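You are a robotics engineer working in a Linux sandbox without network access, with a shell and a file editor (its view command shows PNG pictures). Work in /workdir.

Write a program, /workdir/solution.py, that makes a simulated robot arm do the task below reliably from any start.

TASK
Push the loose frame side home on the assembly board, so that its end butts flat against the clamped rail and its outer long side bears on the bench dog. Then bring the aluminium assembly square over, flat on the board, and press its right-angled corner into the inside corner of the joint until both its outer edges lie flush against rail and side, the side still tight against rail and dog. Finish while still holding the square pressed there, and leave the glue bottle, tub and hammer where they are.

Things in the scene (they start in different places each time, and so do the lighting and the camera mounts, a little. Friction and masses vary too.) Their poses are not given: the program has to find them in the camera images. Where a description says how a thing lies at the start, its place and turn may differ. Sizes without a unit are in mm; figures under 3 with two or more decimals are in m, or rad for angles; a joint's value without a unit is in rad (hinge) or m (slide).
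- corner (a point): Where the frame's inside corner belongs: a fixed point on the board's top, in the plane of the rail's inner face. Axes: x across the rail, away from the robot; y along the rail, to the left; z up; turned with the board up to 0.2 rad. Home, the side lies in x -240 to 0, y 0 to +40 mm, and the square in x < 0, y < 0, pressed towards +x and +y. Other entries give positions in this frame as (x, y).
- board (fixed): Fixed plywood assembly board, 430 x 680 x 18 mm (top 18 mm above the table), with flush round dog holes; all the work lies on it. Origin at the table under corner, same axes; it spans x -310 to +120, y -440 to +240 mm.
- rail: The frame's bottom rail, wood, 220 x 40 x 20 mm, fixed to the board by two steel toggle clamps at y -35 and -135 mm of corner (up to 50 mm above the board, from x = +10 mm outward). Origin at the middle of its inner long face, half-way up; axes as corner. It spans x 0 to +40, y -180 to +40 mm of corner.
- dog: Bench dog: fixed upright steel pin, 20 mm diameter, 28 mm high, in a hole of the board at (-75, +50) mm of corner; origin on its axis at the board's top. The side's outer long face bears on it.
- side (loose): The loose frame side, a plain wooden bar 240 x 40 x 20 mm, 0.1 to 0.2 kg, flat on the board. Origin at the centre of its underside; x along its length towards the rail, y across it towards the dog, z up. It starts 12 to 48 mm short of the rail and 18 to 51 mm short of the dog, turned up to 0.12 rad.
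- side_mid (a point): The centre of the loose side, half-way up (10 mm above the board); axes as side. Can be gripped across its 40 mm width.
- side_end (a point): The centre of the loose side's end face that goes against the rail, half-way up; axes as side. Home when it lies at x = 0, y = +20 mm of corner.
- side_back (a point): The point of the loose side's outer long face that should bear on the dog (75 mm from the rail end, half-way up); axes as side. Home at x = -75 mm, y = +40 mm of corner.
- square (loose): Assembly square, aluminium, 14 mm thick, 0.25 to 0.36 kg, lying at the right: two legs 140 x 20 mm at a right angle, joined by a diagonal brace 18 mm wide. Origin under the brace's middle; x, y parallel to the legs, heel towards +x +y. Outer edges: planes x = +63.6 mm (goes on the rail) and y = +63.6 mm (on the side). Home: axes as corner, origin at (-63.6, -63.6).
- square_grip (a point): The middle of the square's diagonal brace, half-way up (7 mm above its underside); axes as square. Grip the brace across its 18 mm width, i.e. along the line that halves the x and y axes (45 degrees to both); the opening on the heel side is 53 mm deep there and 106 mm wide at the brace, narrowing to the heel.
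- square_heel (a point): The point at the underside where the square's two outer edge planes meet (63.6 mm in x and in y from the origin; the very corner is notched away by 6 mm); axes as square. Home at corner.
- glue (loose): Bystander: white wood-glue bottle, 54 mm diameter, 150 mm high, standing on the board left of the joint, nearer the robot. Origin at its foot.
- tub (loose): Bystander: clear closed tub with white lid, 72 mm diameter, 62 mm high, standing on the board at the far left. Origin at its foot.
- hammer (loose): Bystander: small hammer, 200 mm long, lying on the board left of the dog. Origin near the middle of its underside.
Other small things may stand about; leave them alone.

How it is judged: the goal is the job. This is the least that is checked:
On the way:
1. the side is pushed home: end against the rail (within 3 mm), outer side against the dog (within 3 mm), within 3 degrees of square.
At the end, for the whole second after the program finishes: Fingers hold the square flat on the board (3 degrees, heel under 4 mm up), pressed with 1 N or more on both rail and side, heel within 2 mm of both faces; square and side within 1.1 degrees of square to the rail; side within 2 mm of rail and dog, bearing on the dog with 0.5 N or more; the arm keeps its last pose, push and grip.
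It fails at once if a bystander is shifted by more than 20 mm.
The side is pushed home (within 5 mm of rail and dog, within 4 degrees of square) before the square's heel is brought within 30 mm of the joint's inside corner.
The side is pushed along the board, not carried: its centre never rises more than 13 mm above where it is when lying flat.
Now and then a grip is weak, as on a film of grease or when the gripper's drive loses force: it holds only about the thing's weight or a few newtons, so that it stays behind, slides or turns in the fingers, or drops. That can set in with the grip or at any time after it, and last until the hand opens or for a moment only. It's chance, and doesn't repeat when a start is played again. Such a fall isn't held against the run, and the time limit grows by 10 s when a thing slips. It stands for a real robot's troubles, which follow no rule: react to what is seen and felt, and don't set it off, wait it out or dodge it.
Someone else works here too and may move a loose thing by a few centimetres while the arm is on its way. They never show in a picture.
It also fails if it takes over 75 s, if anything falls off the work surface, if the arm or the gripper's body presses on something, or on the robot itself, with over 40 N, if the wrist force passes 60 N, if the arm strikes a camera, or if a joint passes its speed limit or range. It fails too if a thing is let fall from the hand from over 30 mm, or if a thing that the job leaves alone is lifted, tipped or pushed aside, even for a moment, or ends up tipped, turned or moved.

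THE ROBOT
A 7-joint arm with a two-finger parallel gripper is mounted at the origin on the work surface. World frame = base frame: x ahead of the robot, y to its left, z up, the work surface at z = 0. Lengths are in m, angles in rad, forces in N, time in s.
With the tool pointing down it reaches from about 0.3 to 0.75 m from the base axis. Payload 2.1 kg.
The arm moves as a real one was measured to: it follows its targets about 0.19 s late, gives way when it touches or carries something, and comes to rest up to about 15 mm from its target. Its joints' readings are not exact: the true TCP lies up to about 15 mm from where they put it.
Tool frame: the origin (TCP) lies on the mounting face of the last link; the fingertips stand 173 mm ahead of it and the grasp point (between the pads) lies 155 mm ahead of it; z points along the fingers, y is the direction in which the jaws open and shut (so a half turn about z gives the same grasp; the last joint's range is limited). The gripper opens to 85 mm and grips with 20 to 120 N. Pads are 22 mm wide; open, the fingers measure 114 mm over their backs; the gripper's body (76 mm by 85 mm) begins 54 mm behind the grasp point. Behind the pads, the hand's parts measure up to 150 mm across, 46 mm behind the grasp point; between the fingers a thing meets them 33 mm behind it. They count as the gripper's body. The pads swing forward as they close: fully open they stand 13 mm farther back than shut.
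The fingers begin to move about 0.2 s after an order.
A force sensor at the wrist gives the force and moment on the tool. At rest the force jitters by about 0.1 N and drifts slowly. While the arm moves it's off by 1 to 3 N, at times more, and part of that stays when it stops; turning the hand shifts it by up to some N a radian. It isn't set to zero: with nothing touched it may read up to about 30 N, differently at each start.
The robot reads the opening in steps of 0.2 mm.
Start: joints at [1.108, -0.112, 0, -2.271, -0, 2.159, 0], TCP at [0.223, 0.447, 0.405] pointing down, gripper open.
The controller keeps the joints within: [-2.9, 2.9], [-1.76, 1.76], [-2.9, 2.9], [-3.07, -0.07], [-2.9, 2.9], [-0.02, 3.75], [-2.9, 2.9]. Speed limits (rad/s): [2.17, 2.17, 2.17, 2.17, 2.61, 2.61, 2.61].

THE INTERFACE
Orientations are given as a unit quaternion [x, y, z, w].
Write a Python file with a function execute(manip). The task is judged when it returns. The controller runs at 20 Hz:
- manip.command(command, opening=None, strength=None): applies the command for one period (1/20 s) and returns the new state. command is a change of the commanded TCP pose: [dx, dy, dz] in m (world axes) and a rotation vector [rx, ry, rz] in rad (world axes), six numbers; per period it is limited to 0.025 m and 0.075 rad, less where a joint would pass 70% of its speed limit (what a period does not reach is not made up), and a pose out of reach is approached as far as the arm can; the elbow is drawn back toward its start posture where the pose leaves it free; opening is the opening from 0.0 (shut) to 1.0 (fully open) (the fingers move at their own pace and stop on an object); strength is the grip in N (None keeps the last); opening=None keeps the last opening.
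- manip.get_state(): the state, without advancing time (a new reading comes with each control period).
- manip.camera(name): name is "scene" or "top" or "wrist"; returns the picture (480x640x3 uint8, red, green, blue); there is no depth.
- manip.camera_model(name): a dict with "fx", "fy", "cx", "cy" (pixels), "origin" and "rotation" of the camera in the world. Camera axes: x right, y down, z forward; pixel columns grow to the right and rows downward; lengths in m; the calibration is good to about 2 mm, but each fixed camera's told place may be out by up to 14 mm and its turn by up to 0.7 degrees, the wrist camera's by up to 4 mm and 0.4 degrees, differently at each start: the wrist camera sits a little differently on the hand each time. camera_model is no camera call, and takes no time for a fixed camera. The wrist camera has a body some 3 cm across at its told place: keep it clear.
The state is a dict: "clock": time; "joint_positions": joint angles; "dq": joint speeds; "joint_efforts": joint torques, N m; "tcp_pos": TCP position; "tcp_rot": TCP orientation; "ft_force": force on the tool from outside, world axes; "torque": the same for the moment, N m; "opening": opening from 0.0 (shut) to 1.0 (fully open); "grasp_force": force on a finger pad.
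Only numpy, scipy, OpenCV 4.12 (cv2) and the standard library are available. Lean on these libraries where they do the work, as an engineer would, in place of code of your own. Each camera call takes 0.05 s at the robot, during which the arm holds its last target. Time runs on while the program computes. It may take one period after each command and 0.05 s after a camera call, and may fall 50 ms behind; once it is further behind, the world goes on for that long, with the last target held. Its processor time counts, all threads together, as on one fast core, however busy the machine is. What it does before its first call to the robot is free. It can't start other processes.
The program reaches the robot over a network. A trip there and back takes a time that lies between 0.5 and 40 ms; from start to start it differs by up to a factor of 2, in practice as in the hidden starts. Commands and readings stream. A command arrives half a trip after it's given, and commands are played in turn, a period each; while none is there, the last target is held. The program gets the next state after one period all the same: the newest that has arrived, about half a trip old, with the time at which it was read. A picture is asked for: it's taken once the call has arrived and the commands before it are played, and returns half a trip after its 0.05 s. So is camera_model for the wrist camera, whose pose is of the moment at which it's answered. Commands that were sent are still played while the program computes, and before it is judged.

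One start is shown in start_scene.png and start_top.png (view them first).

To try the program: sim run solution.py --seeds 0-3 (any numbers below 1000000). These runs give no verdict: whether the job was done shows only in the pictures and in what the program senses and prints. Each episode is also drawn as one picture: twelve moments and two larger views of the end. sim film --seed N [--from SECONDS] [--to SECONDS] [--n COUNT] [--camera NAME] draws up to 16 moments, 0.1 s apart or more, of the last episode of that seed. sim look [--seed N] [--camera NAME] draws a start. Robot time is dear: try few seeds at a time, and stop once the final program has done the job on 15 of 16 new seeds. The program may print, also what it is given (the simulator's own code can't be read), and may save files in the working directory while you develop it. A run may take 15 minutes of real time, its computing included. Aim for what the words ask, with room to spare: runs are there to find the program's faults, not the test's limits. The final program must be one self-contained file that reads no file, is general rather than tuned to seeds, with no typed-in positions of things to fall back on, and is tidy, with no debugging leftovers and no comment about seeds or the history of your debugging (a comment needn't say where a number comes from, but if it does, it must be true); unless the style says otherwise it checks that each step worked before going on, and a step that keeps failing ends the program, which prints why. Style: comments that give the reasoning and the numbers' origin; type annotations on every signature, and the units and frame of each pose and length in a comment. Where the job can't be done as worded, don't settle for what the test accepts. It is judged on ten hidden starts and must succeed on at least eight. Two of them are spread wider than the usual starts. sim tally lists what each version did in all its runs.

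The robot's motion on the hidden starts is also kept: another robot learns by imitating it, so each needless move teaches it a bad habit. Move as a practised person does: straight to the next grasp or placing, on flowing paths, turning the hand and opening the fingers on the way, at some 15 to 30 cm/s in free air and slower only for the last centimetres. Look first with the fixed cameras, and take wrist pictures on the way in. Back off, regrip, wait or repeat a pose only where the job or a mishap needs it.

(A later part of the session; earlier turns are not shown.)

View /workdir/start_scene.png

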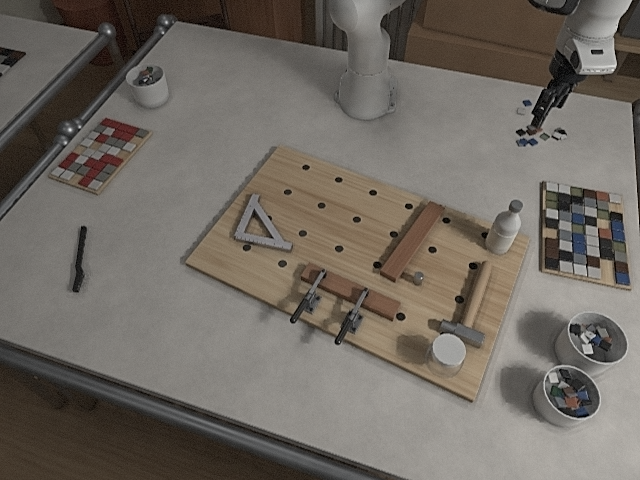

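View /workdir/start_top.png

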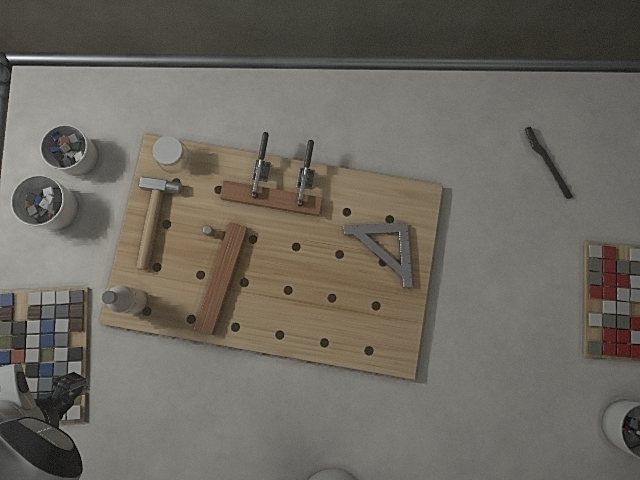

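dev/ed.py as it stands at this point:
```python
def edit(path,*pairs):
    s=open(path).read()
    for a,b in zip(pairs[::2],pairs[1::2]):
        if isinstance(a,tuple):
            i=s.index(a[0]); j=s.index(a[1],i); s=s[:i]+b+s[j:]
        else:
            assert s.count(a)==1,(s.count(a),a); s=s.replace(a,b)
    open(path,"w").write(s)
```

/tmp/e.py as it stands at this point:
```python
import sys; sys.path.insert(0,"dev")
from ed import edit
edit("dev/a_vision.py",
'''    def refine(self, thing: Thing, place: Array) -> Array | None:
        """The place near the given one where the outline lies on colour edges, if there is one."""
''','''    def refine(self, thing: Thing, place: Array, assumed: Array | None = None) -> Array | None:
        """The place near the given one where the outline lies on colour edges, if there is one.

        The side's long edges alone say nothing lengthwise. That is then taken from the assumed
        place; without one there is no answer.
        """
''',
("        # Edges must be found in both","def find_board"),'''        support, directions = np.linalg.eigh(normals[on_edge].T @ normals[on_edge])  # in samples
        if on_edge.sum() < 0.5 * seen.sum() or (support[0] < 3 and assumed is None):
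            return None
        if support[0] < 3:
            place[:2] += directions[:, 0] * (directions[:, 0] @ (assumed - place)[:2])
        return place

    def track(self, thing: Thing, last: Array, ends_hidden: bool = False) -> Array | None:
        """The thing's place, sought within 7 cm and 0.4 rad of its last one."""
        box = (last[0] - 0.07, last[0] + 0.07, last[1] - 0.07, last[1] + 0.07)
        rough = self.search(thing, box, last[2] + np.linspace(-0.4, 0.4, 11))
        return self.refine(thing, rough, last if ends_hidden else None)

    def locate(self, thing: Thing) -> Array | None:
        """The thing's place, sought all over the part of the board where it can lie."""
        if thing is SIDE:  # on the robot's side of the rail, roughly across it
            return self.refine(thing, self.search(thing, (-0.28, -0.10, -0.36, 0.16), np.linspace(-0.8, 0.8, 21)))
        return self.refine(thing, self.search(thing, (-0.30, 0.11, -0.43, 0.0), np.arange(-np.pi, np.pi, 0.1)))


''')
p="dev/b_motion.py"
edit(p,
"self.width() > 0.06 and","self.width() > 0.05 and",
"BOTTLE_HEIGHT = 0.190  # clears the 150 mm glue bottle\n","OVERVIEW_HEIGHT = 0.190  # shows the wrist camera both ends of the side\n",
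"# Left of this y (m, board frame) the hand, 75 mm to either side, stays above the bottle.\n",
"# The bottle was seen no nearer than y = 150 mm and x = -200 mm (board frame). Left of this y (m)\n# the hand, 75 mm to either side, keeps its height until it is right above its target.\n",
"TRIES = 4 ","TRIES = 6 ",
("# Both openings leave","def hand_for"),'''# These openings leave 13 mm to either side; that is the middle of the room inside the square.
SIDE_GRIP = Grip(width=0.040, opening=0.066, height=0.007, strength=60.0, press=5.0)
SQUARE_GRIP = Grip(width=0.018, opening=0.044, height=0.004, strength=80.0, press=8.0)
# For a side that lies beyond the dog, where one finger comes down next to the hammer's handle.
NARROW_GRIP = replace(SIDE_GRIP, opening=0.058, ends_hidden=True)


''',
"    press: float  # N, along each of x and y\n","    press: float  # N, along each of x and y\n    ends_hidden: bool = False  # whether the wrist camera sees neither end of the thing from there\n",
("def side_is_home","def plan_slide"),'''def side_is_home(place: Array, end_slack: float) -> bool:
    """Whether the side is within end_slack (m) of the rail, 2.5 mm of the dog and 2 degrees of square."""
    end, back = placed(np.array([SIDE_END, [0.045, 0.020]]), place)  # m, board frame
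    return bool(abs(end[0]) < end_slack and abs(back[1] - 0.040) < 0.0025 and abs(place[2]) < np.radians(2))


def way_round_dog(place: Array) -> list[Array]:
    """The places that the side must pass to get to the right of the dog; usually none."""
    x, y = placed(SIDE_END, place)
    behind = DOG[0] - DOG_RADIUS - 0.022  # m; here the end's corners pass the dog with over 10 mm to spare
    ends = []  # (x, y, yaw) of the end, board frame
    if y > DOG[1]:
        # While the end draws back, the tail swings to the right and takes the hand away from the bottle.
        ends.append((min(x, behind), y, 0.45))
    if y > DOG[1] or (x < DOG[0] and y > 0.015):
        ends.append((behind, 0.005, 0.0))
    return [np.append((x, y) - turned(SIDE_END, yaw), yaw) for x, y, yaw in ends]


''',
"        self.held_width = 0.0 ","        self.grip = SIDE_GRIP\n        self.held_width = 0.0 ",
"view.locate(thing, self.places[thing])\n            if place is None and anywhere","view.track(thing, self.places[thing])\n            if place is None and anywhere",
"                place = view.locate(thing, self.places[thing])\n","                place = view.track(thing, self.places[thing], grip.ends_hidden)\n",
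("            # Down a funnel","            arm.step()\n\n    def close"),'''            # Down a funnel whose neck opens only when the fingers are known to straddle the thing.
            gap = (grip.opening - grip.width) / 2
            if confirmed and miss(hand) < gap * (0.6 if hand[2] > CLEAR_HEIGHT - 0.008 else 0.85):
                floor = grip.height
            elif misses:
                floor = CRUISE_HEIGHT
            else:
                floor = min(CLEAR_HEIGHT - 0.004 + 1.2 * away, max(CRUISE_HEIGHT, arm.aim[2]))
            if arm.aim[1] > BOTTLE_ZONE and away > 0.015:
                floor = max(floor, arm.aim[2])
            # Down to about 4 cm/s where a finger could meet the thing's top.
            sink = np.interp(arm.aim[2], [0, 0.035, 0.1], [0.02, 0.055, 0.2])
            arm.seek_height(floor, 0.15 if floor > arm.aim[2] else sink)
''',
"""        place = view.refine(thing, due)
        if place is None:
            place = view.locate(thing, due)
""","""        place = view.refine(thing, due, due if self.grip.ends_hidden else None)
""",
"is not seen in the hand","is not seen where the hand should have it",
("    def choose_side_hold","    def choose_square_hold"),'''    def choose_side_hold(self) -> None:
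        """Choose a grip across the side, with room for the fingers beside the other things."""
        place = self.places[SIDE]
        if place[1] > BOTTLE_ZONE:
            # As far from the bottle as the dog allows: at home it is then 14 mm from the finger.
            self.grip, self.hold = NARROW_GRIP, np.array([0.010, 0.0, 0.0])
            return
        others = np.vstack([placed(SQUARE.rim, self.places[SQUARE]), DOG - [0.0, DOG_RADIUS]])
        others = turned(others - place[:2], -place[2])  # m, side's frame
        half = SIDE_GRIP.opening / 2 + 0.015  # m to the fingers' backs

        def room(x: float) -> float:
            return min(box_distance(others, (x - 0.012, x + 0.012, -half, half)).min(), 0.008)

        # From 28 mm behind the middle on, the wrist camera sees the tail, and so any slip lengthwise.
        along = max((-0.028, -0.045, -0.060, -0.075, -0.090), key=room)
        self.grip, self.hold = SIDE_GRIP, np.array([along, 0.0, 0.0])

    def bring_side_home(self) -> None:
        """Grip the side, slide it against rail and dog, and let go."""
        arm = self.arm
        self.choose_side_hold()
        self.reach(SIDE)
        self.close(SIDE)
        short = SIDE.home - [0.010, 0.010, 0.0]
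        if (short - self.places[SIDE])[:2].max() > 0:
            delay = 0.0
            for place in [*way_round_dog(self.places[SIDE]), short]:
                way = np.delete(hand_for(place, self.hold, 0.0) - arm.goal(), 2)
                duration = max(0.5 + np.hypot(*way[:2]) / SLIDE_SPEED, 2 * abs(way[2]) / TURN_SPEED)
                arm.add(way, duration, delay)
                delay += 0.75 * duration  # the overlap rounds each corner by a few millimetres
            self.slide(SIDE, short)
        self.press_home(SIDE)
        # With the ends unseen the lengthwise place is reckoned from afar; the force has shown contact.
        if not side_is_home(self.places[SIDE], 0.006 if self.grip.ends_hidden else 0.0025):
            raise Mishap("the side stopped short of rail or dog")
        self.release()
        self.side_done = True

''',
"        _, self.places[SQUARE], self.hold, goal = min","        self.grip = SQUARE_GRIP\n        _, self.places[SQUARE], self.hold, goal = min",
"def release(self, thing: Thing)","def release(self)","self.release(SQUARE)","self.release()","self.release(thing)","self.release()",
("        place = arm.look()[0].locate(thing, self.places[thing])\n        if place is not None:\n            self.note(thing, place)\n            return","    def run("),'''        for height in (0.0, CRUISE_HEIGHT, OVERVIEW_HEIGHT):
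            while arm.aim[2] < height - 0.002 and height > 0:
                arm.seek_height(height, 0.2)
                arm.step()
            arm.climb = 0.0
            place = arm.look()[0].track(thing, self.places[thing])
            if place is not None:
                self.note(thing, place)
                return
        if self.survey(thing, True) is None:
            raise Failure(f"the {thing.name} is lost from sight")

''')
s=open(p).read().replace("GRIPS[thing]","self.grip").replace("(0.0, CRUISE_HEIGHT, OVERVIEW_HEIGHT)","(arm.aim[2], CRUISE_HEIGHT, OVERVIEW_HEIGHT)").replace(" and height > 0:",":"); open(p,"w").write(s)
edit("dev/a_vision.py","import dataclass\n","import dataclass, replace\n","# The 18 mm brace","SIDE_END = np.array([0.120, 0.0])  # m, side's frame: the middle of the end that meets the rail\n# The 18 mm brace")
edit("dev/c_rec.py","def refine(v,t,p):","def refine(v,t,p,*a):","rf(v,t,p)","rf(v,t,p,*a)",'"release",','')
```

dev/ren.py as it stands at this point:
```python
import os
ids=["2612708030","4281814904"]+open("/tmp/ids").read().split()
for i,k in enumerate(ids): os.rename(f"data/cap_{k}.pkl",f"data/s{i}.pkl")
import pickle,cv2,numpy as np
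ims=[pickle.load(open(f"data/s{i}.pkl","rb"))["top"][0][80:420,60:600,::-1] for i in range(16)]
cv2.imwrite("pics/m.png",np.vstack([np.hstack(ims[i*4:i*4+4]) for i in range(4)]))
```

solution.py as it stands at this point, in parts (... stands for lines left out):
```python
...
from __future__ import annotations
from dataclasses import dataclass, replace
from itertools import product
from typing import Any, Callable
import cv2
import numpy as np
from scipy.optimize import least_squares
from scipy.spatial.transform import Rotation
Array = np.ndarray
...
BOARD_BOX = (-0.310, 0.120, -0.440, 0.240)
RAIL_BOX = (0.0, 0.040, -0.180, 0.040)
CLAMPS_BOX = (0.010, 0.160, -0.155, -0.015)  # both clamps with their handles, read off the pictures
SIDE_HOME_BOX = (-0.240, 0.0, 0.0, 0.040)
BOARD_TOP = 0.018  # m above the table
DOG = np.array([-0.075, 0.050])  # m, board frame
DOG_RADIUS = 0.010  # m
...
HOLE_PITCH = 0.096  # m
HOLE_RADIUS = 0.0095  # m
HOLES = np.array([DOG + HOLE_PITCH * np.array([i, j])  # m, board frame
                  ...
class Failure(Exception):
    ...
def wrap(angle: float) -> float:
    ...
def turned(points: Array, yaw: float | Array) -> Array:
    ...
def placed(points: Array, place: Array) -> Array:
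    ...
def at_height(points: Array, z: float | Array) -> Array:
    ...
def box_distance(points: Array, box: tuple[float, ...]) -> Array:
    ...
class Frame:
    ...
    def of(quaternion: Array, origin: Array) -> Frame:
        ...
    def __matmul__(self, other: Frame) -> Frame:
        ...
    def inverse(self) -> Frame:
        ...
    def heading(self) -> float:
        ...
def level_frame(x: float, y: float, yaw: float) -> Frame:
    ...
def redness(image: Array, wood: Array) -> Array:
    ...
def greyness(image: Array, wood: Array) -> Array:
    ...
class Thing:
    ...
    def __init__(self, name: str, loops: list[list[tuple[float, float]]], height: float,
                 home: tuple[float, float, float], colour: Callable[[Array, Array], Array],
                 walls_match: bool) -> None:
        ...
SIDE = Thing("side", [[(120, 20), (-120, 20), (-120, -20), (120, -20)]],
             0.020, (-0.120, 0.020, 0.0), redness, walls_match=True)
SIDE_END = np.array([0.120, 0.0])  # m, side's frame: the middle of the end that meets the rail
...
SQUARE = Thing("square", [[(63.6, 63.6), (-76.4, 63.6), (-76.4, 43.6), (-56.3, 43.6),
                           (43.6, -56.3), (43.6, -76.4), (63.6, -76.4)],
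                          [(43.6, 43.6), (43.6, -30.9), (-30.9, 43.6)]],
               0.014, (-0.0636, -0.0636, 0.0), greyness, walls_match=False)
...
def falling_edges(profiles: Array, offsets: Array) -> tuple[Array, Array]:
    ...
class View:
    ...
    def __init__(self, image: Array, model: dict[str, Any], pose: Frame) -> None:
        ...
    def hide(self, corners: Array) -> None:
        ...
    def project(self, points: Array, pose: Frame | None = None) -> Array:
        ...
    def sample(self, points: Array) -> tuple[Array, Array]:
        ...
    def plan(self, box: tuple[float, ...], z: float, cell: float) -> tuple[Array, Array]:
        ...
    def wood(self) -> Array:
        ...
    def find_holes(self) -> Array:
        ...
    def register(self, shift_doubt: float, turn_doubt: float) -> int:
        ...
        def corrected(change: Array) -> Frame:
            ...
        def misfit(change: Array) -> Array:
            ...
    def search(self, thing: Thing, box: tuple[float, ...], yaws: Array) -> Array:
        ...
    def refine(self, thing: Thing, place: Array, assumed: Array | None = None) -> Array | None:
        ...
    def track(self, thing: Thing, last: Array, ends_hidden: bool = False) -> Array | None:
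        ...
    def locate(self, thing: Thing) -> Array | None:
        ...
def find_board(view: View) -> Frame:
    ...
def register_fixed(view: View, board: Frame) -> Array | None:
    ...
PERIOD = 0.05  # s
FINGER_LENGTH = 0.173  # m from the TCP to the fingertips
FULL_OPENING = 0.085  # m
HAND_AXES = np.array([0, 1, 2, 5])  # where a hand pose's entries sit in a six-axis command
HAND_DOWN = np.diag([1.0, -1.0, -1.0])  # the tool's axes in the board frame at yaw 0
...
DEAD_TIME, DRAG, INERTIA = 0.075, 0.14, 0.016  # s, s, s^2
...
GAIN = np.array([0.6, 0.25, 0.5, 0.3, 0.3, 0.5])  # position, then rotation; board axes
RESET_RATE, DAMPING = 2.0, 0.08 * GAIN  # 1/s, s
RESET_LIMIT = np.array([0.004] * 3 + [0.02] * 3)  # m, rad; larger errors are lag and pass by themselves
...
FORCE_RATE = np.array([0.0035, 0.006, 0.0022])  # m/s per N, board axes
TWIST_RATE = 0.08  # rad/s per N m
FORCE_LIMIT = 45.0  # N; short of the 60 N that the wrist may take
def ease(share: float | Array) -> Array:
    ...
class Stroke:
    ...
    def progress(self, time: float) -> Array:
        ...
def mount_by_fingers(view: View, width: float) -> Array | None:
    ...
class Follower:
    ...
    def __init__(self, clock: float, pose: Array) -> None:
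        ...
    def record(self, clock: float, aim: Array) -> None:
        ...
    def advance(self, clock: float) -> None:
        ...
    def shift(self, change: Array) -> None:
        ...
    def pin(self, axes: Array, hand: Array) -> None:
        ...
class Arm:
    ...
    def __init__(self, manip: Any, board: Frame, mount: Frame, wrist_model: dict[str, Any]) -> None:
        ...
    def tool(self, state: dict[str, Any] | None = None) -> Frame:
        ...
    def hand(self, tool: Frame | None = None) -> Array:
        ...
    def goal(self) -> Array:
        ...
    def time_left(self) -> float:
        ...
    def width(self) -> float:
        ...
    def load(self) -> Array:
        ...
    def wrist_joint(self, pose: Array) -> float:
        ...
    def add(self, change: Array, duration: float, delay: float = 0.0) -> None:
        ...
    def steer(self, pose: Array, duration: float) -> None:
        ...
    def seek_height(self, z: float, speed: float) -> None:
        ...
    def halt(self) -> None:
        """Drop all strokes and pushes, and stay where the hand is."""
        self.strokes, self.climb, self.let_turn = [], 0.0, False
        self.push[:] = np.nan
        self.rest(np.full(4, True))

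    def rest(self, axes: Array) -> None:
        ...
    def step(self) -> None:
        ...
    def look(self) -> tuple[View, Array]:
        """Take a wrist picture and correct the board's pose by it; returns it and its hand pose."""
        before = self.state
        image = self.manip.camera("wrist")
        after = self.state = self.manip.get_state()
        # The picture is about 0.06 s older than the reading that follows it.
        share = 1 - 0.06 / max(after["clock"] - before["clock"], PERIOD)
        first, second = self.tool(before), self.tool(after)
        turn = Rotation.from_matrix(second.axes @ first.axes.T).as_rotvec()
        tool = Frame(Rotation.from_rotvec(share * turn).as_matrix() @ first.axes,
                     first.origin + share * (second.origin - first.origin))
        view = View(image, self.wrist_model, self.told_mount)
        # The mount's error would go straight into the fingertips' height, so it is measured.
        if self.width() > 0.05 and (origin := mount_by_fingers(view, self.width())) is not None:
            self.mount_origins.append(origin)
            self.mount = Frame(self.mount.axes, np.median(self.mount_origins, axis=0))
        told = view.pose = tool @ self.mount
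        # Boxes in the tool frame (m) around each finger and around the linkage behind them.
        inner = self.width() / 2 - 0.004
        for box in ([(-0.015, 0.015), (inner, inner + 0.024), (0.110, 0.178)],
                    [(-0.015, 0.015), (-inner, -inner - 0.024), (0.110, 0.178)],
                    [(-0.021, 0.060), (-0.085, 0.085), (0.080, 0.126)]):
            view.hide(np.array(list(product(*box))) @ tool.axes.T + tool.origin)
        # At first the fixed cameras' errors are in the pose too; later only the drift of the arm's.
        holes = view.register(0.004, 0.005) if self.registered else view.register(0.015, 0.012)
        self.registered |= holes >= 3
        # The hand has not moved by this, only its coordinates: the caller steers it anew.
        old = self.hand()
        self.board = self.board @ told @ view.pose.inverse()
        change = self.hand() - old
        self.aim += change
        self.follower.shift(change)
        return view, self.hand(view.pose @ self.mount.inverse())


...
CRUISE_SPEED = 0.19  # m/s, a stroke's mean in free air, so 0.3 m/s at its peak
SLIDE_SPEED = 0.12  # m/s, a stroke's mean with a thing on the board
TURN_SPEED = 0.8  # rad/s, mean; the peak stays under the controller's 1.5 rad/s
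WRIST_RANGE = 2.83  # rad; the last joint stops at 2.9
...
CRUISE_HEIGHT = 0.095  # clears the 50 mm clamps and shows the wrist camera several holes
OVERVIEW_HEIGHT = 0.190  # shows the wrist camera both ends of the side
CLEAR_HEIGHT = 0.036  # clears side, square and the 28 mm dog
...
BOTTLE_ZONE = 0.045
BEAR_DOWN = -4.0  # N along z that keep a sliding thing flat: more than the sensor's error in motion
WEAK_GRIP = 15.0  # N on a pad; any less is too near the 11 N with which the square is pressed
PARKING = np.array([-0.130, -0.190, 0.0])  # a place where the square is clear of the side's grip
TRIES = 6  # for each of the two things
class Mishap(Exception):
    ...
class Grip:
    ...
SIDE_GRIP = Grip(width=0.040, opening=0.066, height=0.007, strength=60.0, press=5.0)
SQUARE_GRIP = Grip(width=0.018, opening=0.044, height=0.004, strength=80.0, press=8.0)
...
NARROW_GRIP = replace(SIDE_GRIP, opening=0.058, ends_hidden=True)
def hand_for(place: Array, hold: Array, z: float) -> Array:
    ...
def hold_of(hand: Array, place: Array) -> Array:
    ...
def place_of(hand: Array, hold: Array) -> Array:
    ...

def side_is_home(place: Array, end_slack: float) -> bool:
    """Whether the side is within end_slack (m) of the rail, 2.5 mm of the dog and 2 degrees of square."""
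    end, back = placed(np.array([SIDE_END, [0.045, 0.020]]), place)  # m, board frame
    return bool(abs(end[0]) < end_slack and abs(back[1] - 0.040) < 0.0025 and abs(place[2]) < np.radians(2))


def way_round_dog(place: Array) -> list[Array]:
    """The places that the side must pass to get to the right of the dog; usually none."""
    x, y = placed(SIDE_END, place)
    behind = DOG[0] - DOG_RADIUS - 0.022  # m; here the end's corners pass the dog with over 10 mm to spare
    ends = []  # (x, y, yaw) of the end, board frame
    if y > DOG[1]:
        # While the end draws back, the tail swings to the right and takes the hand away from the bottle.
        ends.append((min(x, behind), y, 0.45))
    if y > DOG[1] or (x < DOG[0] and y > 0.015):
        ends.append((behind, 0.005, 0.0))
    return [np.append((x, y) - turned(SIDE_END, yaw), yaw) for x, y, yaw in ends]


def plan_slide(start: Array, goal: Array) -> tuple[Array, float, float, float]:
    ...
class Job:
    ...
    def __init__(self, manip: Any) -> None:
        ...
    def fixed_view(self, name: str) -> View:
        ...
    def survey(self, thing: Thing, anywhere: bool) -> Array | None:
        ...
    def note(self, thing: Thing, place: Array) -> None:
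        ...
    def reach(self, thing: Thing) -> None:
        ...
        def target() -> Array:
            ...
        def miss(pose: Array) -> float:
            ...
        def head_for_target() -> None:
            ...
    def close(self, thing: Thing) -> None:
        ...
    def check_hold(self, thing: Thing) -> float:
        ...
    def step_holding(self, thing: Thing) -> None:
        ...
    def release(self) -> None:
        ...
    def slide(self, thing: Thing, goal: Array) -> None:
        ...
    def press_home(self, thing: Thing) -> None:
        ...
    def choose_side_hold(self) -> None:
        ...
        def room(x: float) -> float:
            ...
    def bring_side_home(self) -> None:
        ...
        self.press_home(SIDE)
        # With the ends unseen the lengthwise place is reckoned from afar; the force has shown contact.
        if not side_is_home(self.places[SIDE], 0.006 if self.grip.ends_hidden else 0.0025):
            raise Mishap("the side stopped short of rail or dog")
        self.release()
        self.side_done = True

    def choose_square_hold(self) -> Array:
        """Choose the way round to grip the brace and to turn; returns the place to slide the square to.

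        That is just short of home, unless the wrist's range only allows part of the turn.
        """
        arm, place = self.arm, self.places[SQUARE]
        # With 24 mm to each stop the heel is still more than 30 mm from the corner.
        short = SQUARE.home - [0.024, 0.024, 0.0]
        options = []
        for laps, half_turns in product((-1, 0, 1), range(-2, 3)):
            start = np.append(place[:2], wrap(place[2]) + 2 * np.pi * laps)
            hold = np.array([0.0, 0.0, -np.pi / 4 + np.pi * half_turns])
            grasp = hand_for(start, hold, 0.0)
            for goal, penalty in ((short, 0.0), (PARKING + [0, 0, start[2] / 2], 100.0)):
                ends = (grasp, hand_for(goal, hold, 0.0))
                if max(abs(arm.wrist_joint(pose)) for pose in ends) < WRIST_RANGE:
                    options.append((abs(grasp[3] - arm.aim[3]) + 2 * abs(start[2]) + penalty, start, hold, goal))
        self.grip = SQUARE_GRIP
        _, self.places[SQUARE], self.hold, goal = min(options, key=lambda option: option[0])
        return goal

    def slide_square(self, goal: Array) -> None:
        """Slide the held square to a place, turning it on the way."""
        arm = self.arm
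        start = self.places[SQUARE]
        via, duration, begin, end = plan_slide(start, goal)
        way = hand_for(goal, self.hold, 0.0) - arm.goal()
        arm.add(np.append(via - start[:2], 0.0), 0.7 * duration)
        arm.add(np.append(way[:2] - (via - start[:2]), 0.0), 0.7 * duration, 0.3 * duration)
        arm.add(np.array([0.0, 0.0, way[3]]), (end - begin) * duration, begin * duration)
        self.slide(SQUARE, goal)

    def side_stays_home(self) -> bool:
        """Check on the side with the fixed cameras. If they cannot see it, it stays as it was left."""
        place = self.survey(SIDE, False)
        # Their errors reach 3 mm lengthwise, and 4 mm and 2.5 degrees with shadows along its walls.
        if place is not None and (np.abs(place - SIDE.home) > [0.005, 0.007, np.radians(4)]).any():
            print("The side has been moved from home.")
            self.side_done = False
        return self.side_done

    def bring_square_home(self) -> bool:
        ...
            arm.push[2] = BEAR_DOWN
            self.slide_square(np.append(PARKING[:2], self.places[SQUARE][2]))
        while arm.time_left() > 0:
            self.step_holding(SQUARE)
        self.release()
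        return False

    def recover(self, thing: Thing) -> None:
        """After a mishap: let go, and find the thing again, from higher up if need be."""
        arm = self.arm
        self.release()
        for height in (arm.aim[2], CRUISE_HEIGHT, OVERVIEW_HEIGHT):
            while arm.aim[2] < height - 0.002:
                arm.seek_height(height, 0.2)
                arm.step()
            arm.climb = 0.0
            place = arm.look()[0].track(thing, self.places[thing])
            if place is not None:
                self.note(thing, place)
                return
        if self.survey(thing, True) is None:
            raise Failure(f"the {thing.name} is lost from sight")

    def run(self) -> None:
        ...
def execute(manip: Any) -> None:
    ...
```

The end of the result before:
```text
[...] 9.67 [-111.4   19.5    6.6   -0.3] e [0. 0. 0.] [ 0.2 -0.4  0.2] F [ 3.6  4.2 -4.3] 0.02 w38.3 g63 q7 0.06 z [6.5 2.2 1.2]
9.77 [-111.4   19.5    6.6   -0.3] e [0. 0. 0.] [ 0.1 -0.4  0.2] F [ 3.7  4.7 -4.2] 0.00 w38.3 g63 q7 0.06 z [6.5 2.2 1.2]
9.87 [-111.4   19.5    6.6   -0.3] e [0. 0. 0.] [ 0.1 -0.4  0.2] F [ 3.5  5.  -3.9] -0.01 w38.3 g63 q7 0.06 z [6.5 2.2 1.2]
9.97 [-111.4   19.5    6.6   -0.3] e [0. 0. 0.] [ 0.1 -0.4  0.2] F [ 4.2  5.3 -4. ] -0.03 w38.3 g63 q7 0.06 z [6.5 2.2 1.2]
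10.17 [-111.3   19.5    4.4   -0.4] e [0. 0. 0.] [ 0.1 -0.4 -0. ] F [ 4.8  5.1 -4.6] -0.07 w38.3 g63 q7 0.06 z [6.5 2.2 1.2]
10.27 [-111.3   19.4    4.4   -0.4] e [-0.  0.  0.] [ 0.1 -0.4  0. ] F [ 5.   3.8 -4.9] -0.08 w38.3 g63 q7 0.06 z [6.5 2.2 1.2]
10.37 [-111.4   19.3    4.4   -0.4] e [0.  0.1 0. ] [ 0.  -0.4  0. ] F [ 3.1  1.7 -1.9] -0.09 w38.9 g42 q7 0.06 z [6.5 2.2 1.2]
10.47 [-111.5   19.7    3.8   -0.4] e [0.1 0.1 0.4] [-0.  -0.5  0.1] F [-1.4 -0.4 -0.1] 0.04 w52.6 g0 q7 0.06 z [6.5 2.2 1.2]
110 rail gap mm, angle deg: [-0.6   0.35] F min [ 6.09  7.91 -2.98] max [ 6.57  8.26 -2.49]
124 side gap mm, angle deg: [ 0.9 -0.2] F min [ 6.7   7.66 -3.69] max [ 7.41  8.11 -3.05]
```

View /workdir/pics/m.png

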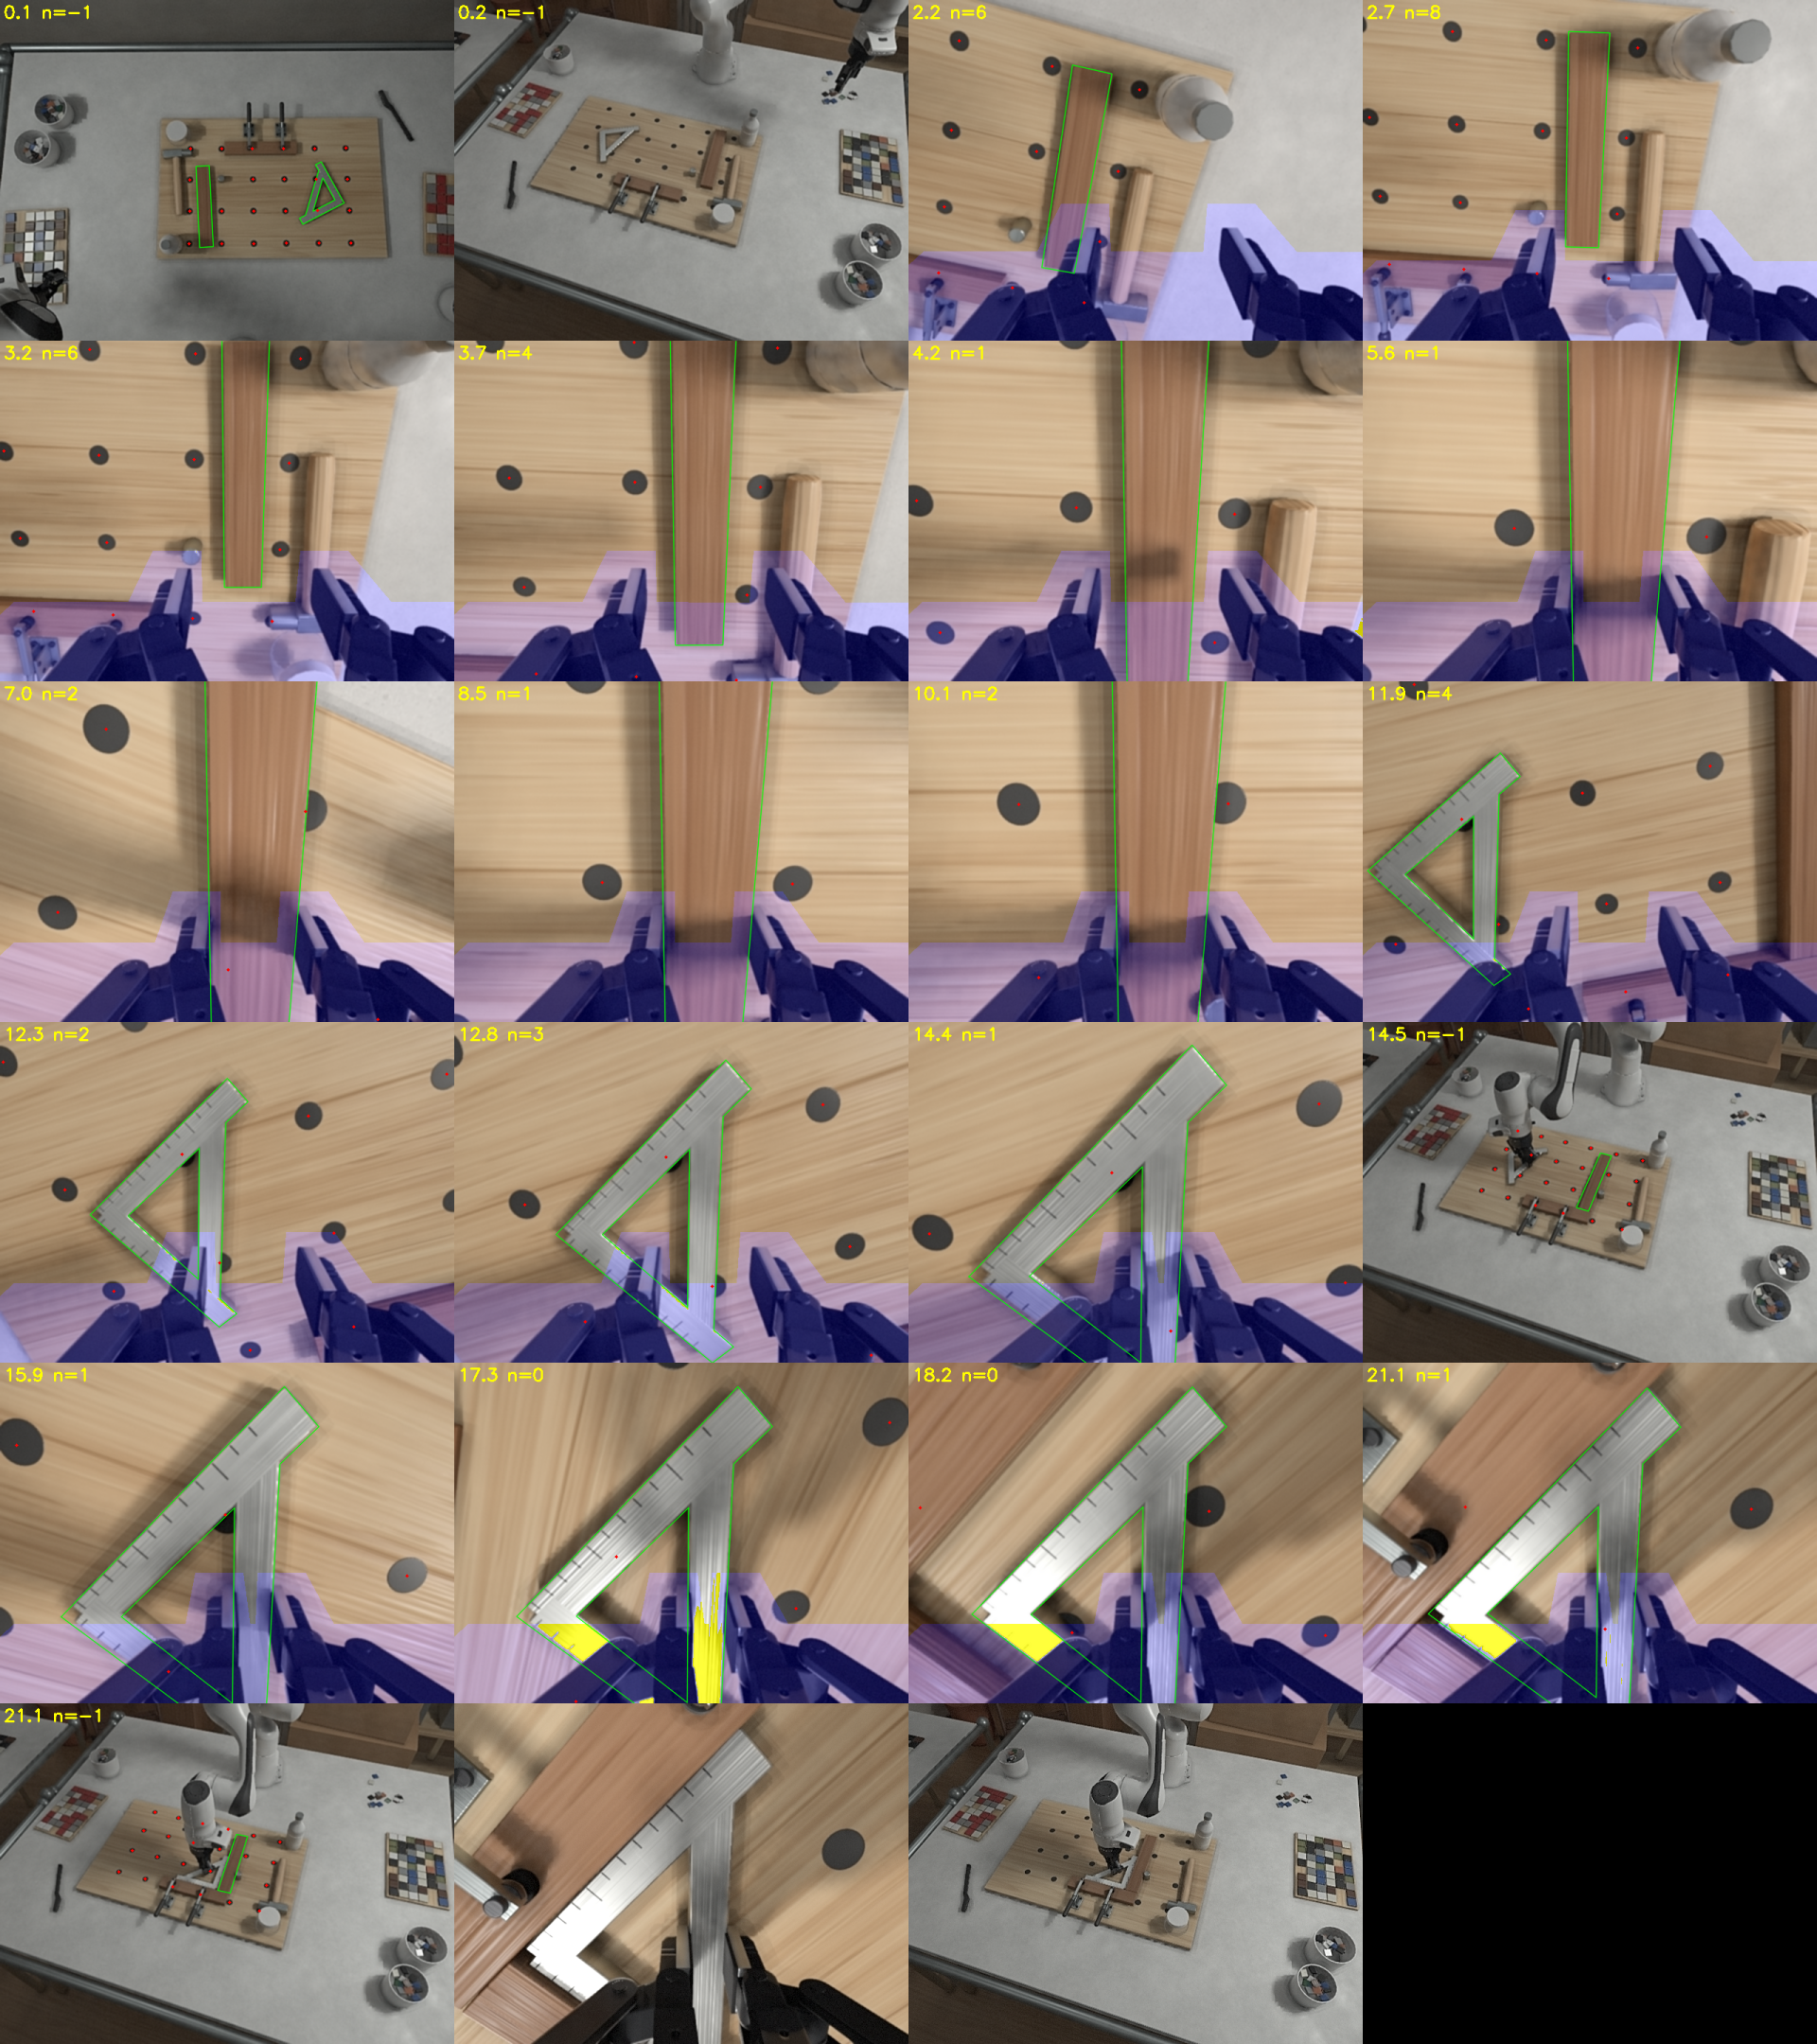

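```bash
cd /workdir; cat > /tmp/e.py <<'E'
import sys; sys.path.insert(0,"dev")
from ed import edit
edit("dev/b_motion.py",
('        """Drop all strokes and pushes, and stay',"    def rest("),'''        """Drop all strokes and pushes. The hand glides to its aim, except where something holds it up."""
        held_up = ~np.isnan(self.push) | (np.abs(self.load()[:3]) > [8.0, 8.0, 3.0])  # N; above friction
        self.rest(np.append(held_up, self.let_turn))
        self.strokes, self.climb, self.let_turn = [], 0.0, False
        self.push[:] = np.nan

''',
("        self.registered |= holes","        return view, self.hand(view"),'''        # In a fast turn the doubt in the picture's time would pass for a turn of the board.
        if not self.registered or np.linalg.norm(turn) < 0.05:
            old = self.hand()
            self.board = self.board @ told @ view.pose.inverse()
            # The hand has not moved by this, only its coordinates: the caller steers it anew.
            change = self.hand() - old
            self.aim += change
            self.follower.shift(change)
        self.registered |= holes >= 3
''',
("    def side_stays_home","    def recover"),'''    def side_stays_home(self, pressed: bool) -> bool:
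        """Check on the side with the fixed cameras. If they cannot see it, it stays as it was left.

        With the square pressed home against it, the only gap that it can have is at the rail.
        """
        place = self.survey(SIDE, False)
        if place is not None:
            # These cameras err by up to 3 mm lengthwise, 4 mm across and 3 degrees.
            gap, across, turn = SIDE.home - place
            if gap > 0.003 or (not pressed and (abs(across) > 0.007 or abs(turn) > np.radians(4))):
                print("The side has been moved from home.")
                self.side_done = False
        return self.side_done

    def bring_square_home(self) -> bool:
        """Grip the square, slide it into the joint and press. False: let go with the job unfinished."""
        arm = self.arm
        goal, last_leg = self.choose_square_hold()
        self.reach(SQUARE)
        self.close(SQUARE)
        if self.side_stays_home(pressed=False):
            if not square_is_within(self.places[SQUARE], 0.030, 0.06):  # else it was gripped anew there
                self.slide_square(goal)
            if last_leg:
                self.press_home(SQUARE)
                # Force and twist have shown it flush; this catches it bearing on something else.
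                if not square_is_within(self.places[SQUARE], 0.004, np.radians(2)):
                    raise Mishap("the square is not seen in the corner")
                if self.side_stays_home(pressed=True):
                    self.step_holding(SQUARE)  # a last feel of the grip, after the pictures
                    return True
        # The side must be pushed again, or the turn needs a second grip: the square makes room.
        if self.places[SQUARE][1] > PARKING[1] + 0.030:
            arm.halt()
            arm.push[2] = BEAR_DOWN
            self.slide_square(np.append(PARKING[:2], self.places[SQUARE][2]))
        while arm.time_left() > 0:
            self.step_holding(SQUARE)
        self.release()
        return False

''',
"def way_round_dog",'''def square_is_within(place: Array, distance: float, angle: float) -> bool:
    """Whether the square is within distance (m, along x and along y) and angle (rad) of home."""
    return bool((np.abs(place - SQUARE.home) < [distance, distance, angle]).all())


def way_round_dog''',
('    def choose_square_hold',"        arm, place = self.arm, self.places[SQUARE]"),'''    def choose_square_hold(self) -> tuple[Array, bool]:
        """Choose the way round to grip the brace and to turn, for the least turning of the wrist.

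        Returns the place to slide the square to, and whether that is the one just short of home.
        It is not when the wrist's range allows only part of the turn in one grip.
        """
''',
("            for goal, penalty in","    def slide_square"),'''            for goal, partial in ((short, False), (PARKING + [0, 0, start[2] / 2], True)):
                ends = (grasp, hand_for(goal, hold, 0.0))
                if max(abs(arm.wrist_joint(pose)) for pose in ends) < WRIST_RANGE:
                    turning = abs(grasp[3] - arm.aim[3]) + 2 * abs(start[2])  # with the square it counts double
                    options.append((partial, turning, start, hold, goal))
        self.grip = SQUARE_GRIP
        partial, _, self.places[SQUARE], self.hold, goal = min(options, key=lambda option: option[:2])
        return goal, not partial

''')
E
python3 /tmp/e.py; cat dev/a_vision.py dev/b_motion.py > solution.py; python3 - <<'E'
import pickle,cv2,numpy as np
o=[]
for s in (10,110,5):
    e=pickle.load(open(f"data/rs{s}.pkl","rb"))[3]["wrist"]; o.append(cv2.resize(e[:440,:460,::-1],None,fx=1.45,fy=1.45,interpolation=cv2.INTER_CUBIC))
cv2.imwrite("pics/m.png",np.hstack(o))
import glob
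xs=[]
for f in glob.glob("data/rs*.pkl"):
    P=pickle.load(open(f,"rb"))[1]
    xs+=[round(r[0]*1e3+120,1) for p in P[2:] if p["n"]<0 for n,a,r in p["fits"] if r is not None and n=="side"]
print(sorted(map(float,xs)))
E
```

View /workdir/pics/m.png

```text
[-0.4, -0.1, 0.1, 0.1, 0.2, 0.6, 0.7, 0.8, 0.9, 0.9, 0.9, 1.0, 1.0, 1.0, 1.0, 1.0, 1.1, 1.1, 1.1, 1.1, 1.3, 1.4, 1.5, 1.5, 1.7, 1.8, 2.1, 2.2, 2.5, 2.6, 2.7, 2.9, 3.2]
```

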